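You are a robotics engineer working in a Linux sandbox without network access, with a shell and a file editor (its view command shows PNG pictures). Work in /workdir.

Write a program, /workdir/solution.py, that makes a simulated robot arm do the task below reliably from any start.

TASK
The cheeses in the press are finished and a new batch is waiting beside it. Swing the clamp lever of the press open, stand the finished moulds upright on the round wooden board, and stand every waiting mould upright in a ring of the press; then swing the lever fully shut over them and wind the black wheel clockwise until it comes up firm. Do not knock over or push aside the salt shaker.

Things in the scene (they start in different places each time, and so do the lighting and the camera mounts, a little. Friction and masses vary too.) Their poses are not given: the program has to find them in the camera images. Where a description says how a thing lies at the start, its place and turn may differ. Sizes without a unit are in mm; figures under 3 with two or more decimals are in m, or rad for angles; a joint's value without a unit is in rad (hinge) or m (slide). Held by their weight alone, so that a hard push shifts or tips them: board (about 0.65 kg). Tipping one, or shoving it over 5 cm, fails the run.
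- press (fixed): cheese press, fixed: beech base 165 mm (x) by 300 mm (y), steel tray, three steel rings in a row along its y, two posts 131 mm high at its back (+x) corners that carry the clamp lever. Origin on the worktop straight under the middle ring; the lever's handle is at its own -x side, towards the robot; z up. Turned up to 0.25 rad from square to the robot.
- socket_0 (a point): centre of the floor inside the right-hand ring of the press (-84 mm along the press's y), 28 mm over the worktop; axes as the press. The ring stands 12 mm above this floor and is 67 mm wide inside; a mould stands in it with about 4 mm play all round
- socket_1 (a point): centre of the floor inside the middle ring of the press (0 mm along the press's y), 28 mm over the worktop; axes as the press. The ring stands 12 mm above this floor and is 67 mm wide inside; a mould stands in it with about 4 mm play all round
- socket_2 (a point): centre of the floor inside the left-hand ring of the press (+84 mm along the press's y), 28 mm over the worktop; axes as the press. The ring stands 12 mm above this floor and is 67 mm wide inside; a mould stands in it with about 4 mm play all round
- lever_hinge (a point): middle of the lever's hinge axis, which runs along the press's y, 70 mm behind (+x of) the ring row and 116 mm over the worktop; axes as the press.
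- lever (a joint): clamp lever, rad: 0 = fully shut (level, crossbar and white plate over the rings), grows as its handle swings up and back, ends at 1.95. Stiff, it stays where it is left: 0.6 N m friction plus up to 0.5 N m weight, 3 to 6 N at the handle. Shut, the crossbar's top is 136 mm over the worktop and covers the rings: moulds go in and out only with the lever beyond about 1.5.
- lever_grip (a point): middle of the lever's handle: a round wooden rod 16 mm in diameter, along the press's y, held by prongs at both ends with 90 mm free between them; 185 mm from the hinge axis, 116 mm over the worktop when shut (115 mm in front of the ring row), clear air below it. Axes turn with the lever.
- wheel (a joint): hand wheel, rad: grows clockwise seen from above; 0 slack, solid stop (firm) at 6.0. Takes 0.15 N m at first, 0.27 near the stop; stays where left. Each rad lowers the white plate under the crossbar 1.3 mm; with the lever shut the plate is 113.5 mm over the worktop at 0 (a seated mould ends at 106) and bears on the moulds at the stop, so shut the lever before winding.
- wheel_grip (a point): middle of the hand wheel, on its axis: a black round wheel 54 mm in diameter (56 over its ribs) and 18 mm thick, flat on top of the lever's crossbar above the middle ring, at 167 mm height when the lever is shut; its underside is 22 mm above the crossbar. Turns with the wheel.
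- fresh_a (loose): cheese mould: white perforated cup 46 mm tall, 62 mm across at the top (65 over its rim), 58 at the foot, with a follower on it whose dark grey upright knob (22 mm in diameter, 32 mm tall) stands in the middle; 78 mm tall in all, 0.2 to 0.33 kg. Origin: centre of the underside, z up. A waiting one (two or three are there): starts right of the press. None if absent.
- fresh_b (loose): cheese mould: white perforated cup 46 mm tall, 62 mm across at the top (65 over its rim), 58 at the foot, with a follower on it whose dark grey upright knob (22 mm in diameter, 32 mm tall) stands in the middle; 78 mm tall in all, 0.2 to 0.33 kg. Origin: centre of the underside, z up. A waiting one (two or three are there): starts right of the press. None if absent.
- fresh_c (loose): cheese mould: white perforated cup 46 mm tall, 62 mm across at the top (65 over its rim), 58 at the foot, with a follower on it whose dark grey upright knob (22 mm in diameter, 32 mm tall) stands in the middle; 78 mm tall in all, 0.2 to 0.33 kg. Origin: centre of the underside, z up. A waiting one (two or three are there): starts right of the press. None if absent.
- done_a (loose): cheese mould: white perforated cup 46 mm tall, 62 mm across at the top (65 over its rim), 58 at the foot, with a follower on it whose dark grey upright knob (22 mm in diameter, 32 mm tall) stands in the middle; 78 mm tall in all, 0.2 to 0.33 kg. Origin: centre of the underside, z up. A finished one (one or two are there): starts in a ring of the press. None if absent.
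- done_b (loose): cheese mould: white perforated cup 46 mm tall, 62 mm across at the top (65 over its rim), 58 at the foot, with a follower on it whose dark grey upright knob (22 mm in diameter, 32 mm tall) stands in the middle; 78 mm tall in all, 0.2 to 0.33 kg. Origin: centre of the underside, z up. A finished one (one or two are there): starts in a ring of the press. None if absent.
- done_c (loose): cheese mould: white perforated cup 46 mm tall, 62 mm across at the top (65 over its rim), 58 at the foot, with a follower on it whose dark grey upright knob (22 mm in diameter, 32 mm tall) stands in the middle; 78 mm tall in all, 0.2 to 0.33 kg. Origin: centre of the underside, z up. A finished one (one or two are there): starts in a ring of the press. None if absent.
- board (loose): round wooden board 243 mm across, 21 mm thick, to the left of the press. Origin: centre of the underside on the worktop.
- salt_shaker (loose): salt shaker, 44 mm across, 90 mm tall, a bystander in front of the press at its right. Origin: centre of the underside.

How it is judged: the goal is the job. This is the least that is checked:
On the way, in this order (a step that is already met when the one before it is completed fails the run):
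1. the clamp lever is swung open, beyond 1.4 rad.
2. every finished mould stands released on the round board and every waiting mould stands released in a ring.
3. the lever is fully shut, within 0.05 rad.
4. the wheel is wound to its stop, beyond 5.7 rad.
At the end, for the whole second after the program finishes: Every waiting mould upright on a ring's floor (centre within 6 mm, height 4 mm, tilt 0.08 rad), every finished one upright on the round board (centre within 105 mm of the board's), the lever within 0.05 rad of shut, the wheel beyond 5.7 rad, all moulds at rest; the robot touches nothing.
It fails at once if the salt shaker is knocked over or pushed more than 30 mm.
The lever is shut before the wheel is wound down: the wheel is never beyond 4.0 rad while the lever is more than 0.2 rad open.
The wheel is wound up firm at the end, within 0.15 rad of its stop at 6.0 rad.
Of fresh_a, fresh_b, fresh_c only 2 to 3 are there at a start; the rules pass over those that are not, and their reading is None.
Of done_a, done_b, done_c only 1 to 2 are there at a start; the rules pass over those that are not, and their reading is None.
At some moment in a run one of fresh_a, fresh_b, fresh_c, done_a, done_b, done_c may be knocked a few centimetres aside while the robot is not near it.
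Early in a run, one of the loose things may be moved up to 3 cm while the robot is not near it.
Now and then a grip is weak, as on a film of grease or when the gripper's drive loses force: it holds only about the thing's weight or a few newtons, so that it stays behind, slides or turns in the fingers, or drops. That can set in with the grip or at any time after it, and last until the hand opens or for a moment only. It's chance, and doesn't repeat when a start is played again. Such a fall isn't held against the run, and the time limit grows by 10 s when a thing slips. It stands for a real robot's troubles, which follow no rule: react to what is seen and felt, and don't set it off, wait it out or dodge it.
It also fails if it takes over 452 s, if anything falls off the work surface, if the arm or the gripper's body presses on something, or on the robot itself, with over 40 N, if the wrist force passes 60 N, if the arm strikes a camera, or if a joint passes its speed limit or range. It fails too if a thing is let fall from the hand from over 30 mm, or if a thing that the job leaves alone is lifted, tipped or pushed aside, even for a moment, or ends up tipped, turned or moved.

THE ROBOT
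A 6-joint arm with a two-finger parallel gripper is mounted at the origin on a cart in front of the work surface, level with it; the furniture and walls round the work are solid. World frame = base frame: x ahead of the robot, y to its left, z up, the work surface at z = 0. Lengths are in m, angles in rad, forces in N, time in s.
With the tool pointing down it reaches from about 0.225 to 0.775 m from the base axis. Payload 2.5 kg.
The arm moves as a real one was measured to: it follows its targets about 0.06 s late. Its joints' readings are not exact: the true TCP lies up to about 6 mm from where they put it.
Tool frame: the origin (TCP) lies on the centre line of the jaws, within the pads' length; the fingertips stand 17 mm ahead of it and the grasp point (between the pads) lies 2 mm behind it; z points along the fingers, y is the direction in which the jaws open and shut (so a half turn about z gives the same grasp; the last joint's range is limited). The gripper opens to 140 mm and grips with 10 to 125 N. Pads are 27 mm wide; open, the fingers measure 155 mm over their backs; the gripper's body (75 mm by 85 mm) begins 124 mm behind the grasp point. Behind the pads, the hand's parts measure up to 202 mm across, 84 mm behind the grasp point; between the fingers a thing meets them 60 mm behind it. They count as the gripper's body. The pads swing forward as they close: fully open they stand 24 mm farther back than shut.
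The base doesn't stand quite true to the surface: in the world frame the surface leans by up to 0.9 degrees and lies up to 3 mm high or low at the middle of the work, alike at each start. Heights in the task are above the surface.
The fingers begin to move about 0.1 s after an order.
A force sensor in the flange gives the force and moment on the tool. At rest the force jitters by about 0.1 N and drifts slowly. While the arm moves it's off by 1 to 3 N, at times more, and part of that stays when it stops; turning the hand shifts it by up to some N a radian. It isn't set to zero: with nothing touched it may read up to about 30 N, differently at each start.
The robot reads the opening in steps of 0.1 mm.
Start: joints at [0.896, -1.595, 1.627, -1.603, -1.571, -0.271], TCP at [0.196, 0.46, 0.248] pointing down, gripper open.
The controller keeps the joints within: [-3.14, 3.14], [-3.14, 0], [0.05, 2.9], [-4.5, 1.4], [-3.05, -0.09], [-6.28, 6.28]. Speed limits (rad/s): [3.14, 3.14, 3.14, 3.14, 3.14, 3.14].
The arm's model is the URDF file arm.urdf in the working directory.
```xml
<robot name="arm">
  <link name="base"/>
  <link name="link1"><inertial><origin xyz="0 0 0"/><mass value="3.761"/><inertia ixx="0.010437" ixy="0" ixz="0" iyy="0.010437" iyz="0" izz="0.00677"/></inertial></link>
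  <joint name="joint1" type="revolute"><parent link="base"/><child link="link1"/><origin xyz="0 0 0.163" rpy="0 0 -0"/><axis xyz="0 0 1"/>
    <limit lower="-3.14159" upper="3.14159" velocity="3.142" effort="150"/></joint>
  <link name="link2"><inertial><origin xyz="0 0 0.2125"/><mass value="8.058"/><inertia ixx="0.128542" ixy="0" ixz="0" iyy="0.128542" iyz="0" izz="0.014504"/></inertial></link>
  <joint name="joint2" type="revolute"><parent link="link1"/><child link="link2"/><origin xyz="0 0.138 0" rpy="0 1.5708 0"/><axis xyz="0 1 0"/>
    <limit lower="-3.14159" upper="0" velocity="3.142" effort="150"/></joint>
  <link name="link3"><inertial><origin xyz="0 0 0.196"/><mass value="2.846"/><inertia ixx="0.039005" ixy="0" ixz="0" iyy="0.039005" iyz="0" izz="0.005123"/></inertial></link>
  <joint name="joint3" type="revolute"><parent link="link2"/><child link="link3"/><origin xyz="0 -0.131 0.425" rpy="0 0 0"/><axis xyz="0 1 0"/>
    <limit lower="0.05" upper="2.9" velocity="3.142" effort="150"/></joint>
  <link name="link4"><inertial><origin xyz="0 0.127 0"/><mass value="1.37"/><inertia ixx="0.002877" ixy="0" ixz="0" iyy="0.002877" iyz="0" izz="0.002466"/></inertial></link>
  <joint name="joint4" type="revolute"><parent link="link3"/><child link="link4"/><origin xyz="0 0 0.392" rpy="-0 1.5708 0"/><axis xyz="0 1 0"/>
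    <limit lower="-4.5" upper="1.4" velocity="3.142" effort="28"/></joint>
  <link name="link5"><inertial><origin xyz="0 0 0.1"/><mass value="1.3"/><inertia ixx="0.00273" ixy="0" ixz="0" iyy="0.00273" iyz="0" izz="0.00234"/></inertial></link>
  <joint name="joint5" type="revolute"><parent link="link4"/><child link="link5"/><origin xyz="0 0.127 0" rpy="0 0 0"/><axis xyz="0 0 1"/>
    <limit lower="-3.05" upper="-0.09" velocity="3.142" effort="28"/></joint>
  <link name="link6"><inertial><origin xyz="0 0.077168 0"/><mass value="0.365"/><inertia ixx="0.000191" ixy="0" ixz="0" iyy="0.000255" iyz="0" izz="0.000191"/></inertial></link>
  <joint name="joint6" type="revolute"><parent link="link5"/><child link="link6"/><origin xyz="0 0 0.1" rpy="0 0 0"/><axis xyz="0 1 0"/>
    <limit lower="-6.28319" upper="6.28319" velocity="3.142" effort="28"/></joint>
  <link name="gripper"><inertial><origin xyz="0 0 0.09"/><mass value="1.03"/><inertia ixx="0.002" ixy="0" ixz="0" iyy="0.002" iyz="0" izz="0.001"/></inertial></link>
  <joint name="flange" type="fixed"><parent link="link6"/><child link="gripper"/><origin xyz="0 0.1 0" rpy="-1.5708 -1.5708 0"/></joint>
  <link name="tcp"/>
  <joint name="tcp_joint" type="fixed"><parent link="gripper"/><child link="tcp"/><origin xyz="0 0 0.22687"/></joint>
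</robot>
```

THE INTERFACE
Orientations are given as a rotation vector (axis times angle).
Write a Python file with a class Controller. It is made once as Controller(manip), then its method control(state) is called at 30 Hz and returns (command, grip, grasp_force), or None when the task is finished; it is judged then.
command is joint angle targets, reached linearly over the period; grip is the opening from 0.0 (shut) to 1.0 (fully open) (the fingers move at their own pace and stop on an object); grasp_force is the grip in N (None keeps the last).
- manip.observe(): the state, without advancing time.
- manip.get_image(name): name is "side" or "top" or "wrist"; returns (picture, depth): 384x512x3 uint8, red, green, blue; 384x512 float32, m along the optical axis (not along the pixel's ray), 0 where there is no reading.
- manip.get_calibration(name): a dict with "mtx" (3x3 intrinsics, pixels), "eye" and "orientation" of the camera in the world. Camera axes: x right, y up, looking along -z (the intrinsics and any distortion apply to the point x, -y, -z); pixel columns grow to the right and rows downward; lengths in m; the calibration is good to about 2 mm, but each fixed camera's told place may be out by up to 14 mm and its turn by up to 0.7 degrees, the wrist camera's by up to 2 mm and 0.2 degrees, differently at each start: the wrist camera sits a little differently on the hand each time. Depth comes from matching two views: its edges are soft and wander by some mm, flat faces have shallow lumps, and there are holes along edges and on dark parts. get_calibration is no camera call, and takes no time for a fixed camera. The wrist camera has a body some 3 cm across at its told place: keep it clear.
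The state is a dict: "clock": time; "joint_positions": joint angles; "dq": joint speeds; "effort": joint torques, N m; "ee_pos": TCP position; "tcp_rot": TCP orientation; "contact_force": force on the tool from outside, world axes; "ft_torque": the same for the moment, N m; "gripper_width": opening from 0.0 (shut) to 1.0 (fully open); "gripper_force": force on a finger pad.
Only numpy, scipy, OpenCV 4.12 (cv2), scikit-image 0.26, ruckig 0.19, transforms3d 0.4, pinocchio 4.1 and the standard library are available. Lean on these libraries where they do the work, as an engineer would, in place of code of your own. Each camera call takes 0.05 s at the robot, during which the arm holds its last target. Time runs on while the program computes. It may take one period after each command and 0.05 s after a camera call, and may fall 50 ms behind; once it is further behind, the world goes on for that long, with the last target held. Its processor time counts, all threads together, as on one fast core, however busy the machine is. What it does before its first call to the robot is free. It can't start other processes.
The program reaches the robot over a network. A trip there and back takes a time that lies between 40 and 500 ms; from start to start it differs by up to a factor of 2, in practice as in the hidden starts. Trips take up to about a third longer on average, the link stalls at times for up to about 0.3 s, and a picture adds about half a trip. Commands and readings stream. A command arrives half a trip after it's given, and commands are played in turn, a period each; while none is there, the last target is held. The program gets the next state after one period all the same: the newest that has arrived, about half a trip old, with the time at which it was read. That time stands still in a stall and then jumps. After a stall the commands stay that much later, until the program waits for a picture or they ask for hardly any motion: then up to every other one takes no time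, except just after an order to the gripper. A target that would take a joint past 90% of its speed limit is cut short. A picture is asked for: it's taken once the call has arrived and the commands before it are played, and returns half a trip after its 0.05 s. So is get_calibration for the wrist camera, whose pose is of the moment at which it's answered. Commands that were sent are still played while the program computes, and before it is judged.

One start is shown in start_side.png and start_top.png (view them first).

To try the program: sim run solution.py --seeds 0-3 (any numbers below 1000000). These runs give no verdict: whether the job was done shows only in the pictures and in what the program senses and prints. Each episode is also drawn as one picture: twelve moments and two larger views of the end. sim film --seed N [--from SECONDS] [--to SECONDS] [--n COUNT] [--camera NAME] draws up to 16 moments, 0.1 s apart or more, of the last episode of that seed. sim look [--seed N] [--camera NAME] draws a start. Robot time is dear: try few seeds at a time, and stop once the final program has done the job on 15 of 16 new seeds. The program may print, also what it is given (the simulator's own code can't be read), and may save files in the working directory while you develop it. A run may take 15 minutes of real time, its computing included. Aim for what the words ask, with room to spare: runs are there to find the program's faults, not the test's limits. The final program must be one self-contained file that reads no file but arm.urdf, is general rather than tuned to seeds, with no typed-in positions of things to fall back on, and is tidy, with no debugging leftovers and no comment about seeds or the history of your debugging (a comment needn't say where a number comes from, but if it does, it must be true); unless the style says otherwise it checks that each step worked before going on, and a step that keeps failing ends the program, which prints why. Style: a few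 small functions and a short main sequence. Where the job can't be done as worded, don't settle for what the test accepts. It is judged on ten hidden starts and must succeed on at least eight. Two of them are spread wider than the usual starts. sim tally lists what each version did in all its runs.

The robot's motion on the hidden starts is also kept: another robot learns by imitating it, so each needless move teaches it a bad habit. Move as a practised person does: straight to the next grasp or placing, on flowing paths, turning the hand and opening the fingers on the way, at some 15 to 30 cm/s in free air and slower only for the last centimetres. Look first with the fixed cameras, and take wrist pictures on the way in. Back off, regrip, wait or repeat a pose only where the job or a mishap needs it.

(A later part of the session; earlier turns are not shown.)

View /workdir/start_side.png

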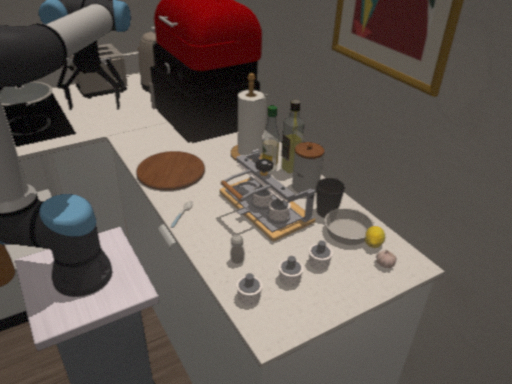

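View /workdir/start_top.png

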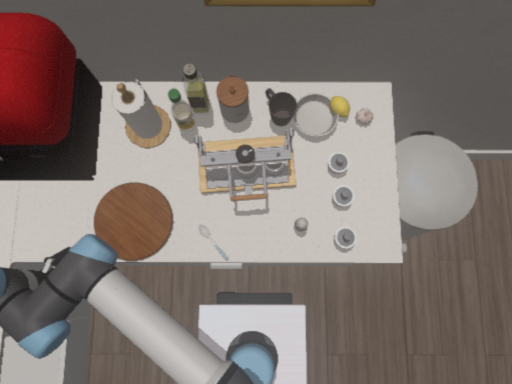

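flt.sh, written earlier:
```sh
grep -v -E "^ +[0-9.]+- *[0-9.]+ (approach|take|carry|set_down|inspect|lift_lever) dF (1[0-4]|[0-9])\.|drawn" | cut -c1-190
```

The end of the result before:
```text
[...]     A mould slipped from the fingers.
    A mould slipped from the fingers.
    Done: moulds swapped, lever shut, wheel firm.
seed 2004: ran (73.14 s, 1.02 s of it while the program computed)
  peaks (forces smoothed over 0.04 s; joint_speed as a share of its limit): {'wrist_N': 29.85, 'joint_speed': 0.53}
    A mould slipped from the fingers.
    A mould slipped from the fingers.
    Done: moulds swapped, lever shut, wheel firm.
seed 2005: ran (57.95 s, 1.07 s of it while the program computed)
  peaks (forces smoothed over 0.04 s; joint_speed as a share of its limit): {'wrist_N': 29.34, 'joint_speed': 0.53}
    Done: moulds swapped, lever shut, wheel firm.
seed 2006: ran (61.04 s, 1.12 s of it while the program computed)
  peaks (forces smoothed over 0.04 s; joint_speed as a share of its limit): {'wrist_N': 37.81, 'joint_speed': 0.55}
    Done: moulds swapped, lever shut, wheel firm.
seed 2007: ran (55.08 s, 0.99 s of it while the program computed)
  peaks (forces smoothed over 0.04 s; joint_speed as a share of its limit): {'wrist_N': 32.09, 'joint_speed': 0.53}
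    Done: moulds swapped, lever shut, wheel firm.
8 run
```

```bash
cd /workdir; sim run solution.py --seeds 2008-2015 | tee f2.txt | grep -v -E "drawn|printed" | cut -c1-150; python - <<'E'
import cv2,glob,numpy as np
for o,r in (('a.png',range(2000,2008)),('b.png',range(2008,2016))):
    T=[]
    for s in r:
        im=cv2.imread(sorted(glob.glob(f'pics/film_*_{s}.png'))[-1])
        t=np.hstack([im[700:1060,100:480],cv2.resize(im[790:1010,690:1090],(655,360),interpolation=cv2.INTER_CUBIC)]); cv2.putText(t,str(s),(5,25),0,.8,(0,0,255),2); T.append(t)
    cv2.imwrite(o,np.vstack([np.hstack(T[i:i+2]) for i in range(0,8,2)]))
E
```

View /workdir/a.png

View /workdir/b.png

```text
seed 2008: ran (55.53 s, 0.93 s of it while the program computed)
  peaks (forces smoothed over 0.04 s; joint_speed as a share of its limit): {'wrist_N': 40.4, 'joint_speed': 0.53}
    Done: moulds swapped, lever shut, wheel firm.
seed 2009: ran (60.04 s, 0.91 s of it while the program computed)
  peaks (forces smoothed over 0.04 s; joint_speed as a share of its limit): {'wrist_N': 12.29, 'joint_speed': 0.56}
    A mould slipped from the fingers.
    Done: moulds swapped, lever shut, wheel firm.
seed 2010: ran (59.88 s, 1.12 s of it while the program computed)
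  peaks (forces smoothed over 0.04 s; joint_speed as a share of its limit): {'wrist_N': 35.05, 'joint_speed': 0.53}
    Done: moulds swapped, lever shut, wheel firm.
seed 2011: ran (62.31 s, 0.93 s of it while the program computed)
  peaks (forces smoothed over 0.04 s; joint_speed as a share of its limit): {'wrist_N': 32.75, 'joint_speed': 0.53}
    Done: moulds swapped, lever shut, wheel firm.
seed 2012: ran (56.2 s, 0.88 s of it while the program computed)
  peaks (forces smoothed over 0.04 s; joint_speed as a share of its limit): {'wrist_N': 38.22, 'joint_speed': 0.53}
    A mould slipped from the fingers.
    Done: moulds swapped, lever shut, wheel firm.
seed 2013: ran (78.4 s, 1.32 s of it while the program computed)
  peaks (forces smoothed over 0.04 s; joint_speed as a share of its limit): {'wrist_N': 28.99, 'joint_speed': 0.53}
    A mould slipped from the fingers.
    Done: moulds swapped, lever shut, wheel firm.
seed 2014: ran (74.05 s, 1.25 s of it while the program computed)
  peaks (forces smoothed over 0.04 s; joint_speed as a share of its limit): {'wrist_N': 31.21, 'joint_speed': 0.53}
    Done: moulds swapped, lever shut, wheel firm.
seed 2015: ran (66.07 s, 1.02 s of it while the program computed)
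  peaks (forces smoothed over 0.04 s; joint_speed as a share of its limit): {'wrist_N': 38.81, 'joint_speed': 0.53}
    A mould slipped from the fingers.
    Done: moulds swapped, lever shut, wheel firm.
8 run
```

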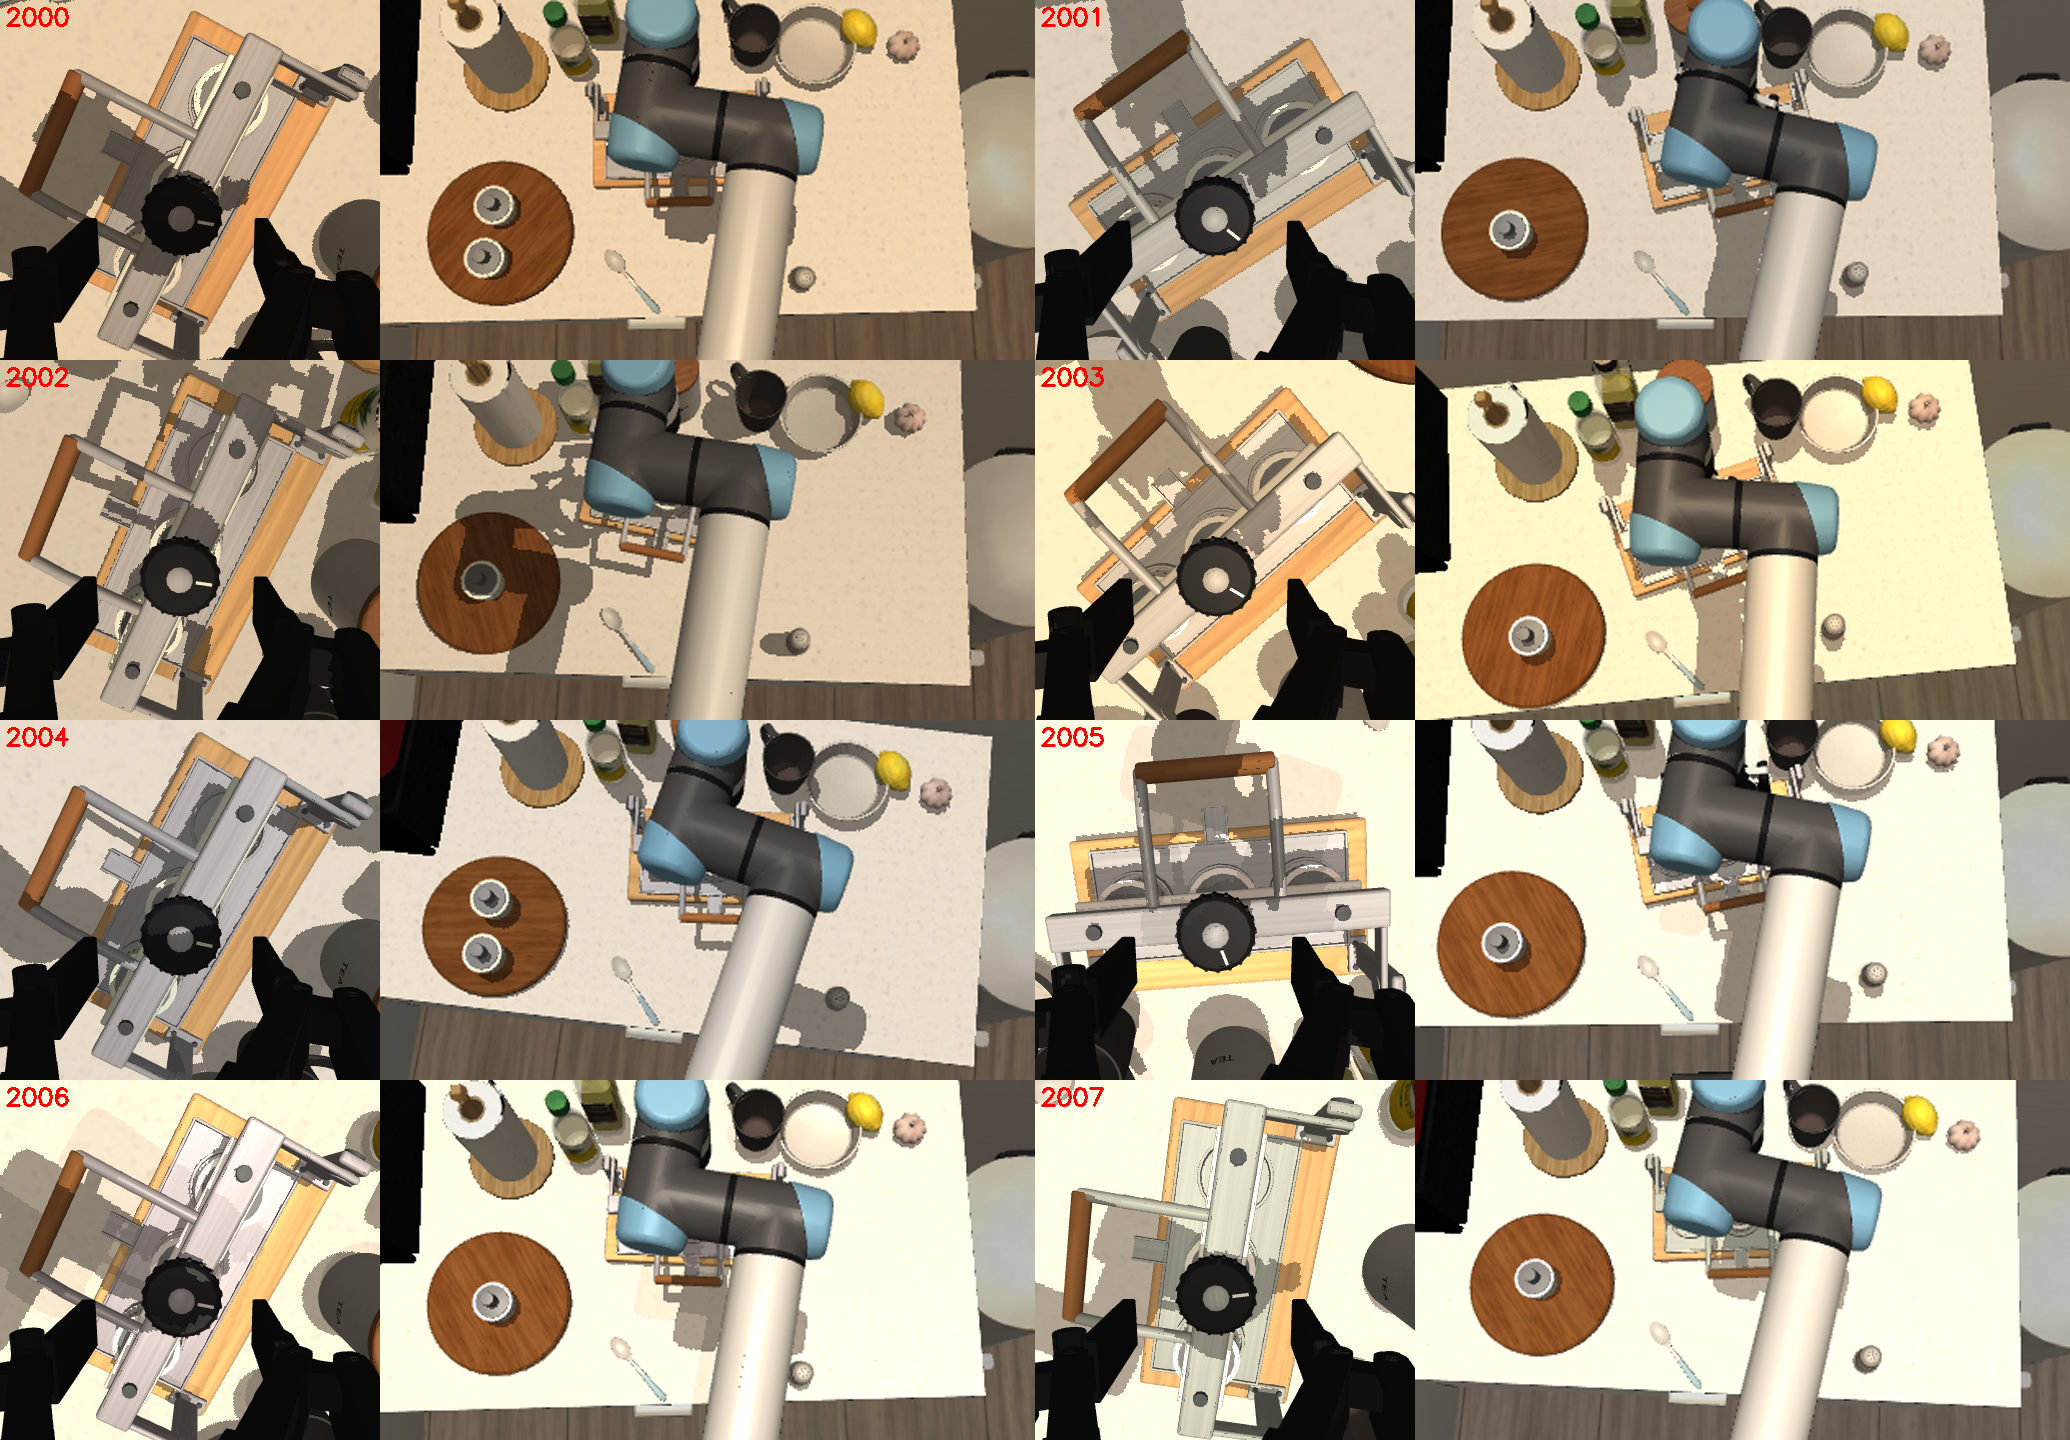

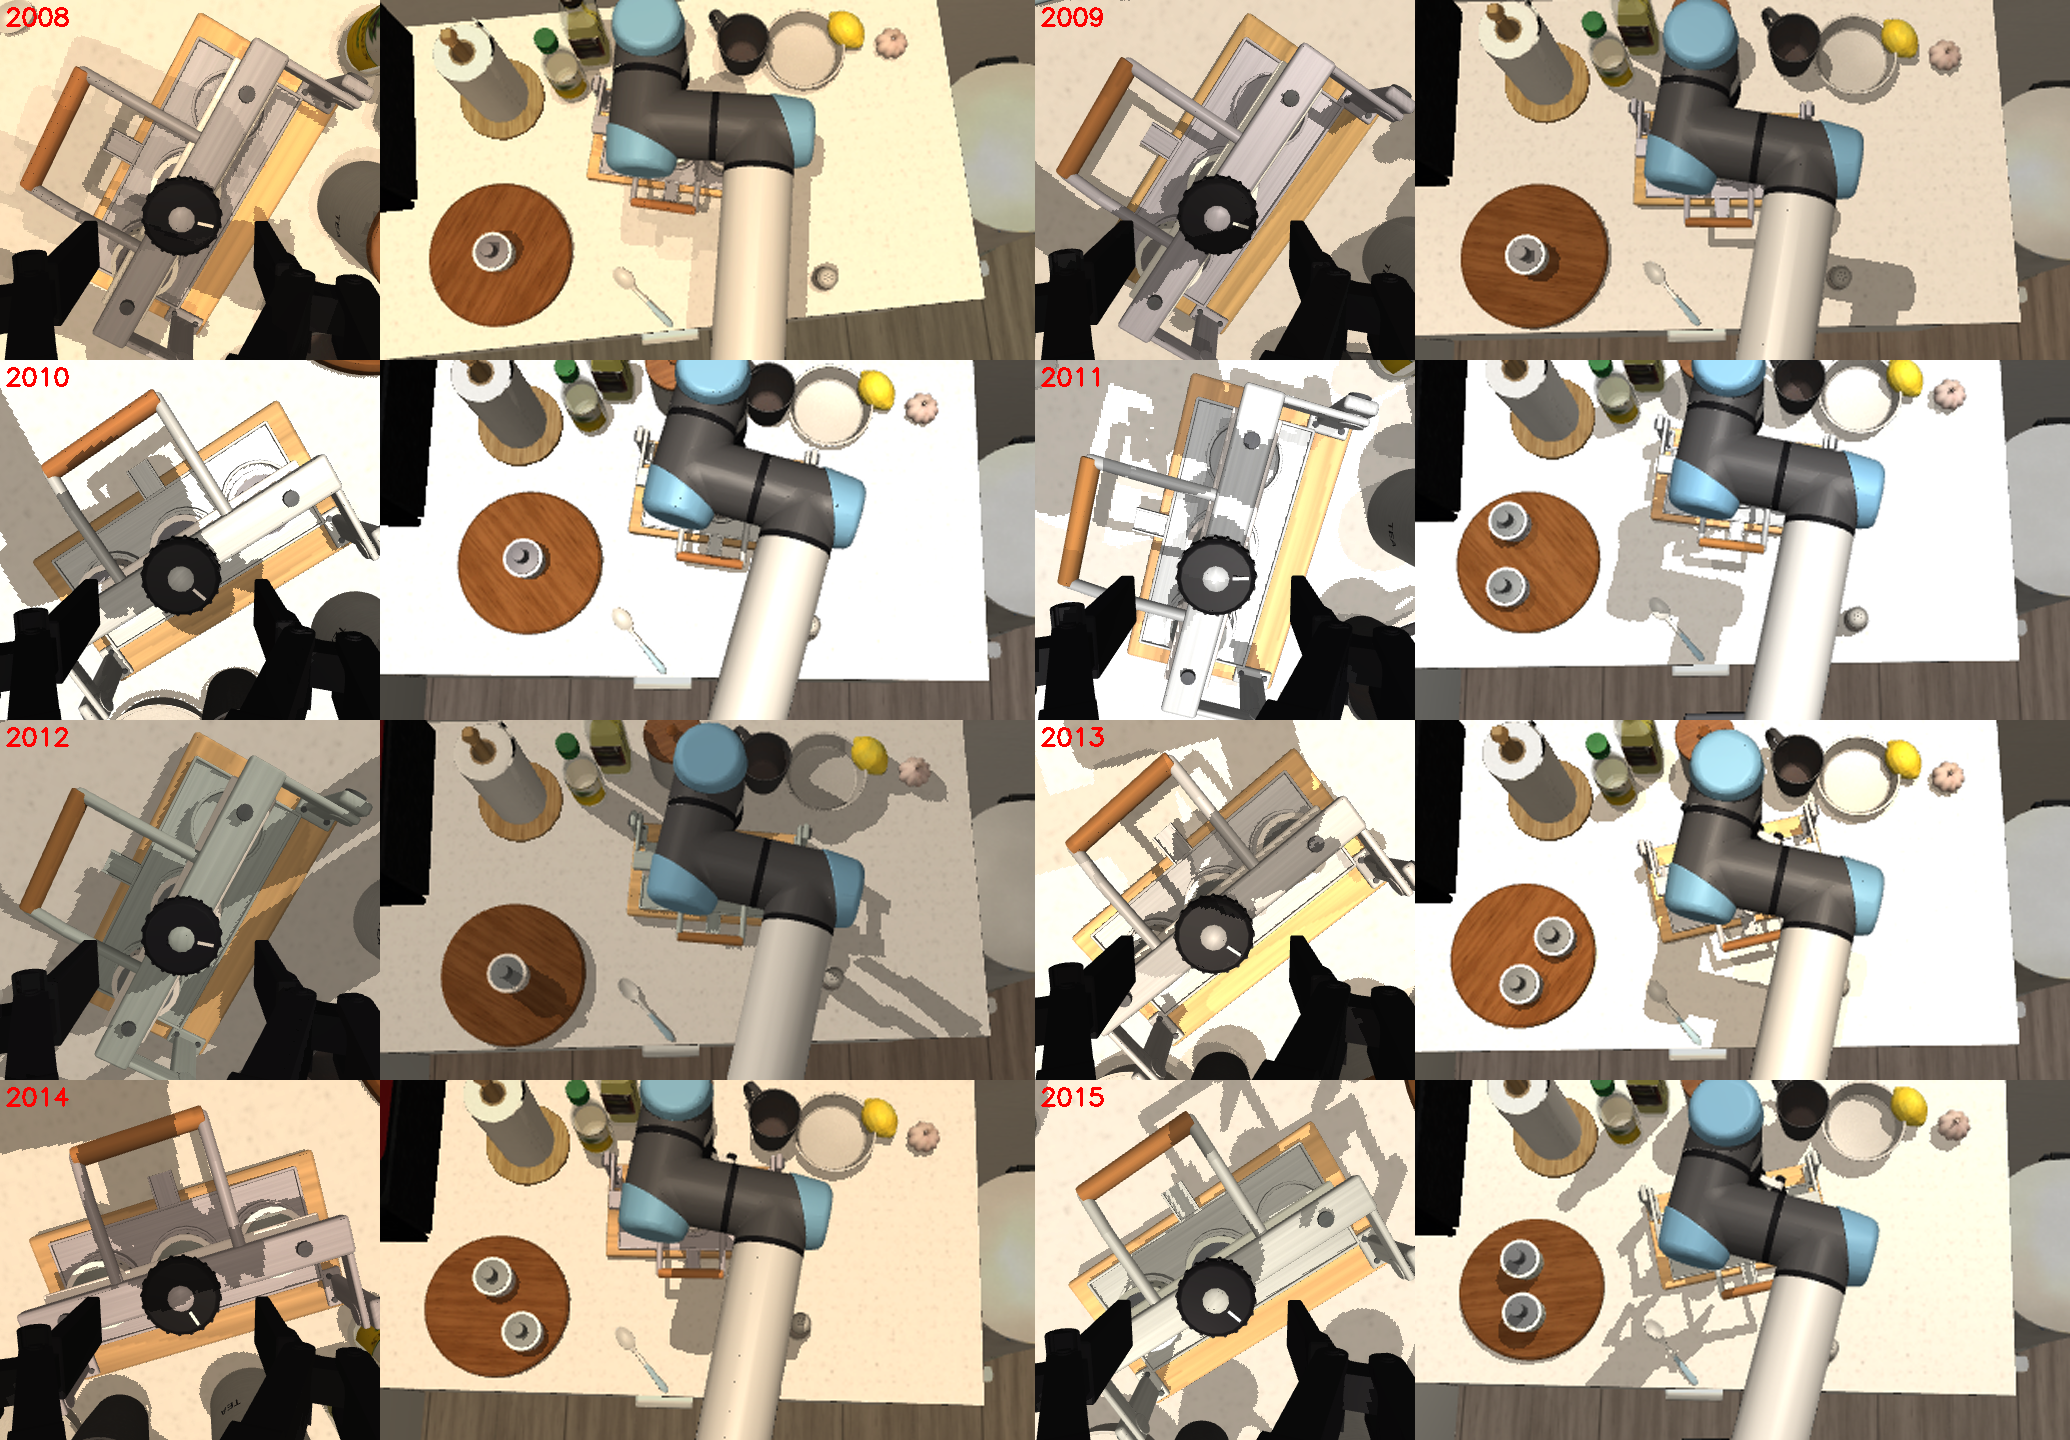

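```bash
cd /workdir; cat f1.txt f2.txt | grep -c slipped; sim tally | tail -4 | cut -c1-220; mkdir -p scratch; mv t*.py t6.txt v.py vw.py lg.py sp.py ed.py ex1.py cap.py dev*.py inj*.py flt.sh o.txt f?.txt a*.png b.png c.png data scratch/; rm -rf __pycache__; ls; grep -n -i -E "seed|debug|pickle|open\(" solution.py; wc -l solution.py
```

```text
11
version 14, dev.py: 2 runs, on seeds 22-23; peak wrist force 36 N, highest fall 0 mm, largest shift of a thing to be left alone 3 mm
version 15, solution.py: 16 runs, on seeds 1000-1015; peak wrist force 40 N, highest fall 35 mm, largest shift of a thing to be left alone 5 mm
version 16, dev.py: 1 runs, on seeds 1008; peak wrist force 32 N, highest fall 0 mm, largest shift of a thing to be left alone 3 mm
version 17, solution.py as it stands: 16 runs, on seeds 2000-2015; peak wrist force 40 N, highest fall 0 mm, largest shift of a thing to be left alone 3 mm
arm.urdf
pics
scratch
solution.py
start_side.png
start_top.png
1083 solution.py
```

```bash
cd /workdir; sim tally | cut -c1-260
```

```text
versions 1-5: 15 runs
version 6, cap.py: 24 runs, on seeds 100-123; peak wrist force 0 N, highest fall 0 mm, largest shift of a thing to be left alone 3 mm
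version 7, dev.py: 6 runs, on seeds 2-7; peak wrist force 33 N, highest fall 0 mm, largest shift of a thing to be left alone 3 mm
version 8, dev.py: 4 runs, on seeds 10-13; peak wrist force 61 N, highest fall 83 mm, largest shift of a thing to be left alone 3 mm
version 9, dev.py: 6 runs, on seeds 10-15; peak wrist force 38 N, highest fall 82 mm, largest shift of a thing to be left alone 3 mm
version 10, dev.py: 3 runs, on seeds 14-16; peak wrist force 62 N, highest fall 0 mm, largest shift of a thing to be left alone 3 mm
version 11, dev.py: 1 runs, on seeds 17; peak wrist force 33 N, highest fall 0 mm, largest shift of a thing to be left alone 3 mm
version 12, dev.py: 4 runs, on seeds 18-21; peak wrist force 64 N, highest fall 85 mm, largest shift of a thing to be left alone 3 mm
version 13, dev.py: 3 runs, on seeds 18-20; peak wrist force 63 N, highest fall 74 mm, largest shift of a thing to be left alone 3 mm
version 14, dev.py: 2 runs, on seeds 22-23; peak wrist force 36 N, highest fall 0 mm, largest shift of a thing to be left alone 3 mm
version 15, solution.py: 16 runs, on seeds 1000-1015; peak wrist force 40 N, highest fall 35 mm, largest shift of a thing to be left alone 5 mm
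version 16, dev.py: 1 runs, on seeds 1008; peak wrist force 32 N, highest fall 0 mm, largest shift of a thing to be left alone 3 mm
version 17, solution.py as it stands: 16 runs, on seeds 2000-2015; peak wrist force 40 N, highest fall 0 mm, largest shift of a thing to be left alone 3 mm
```

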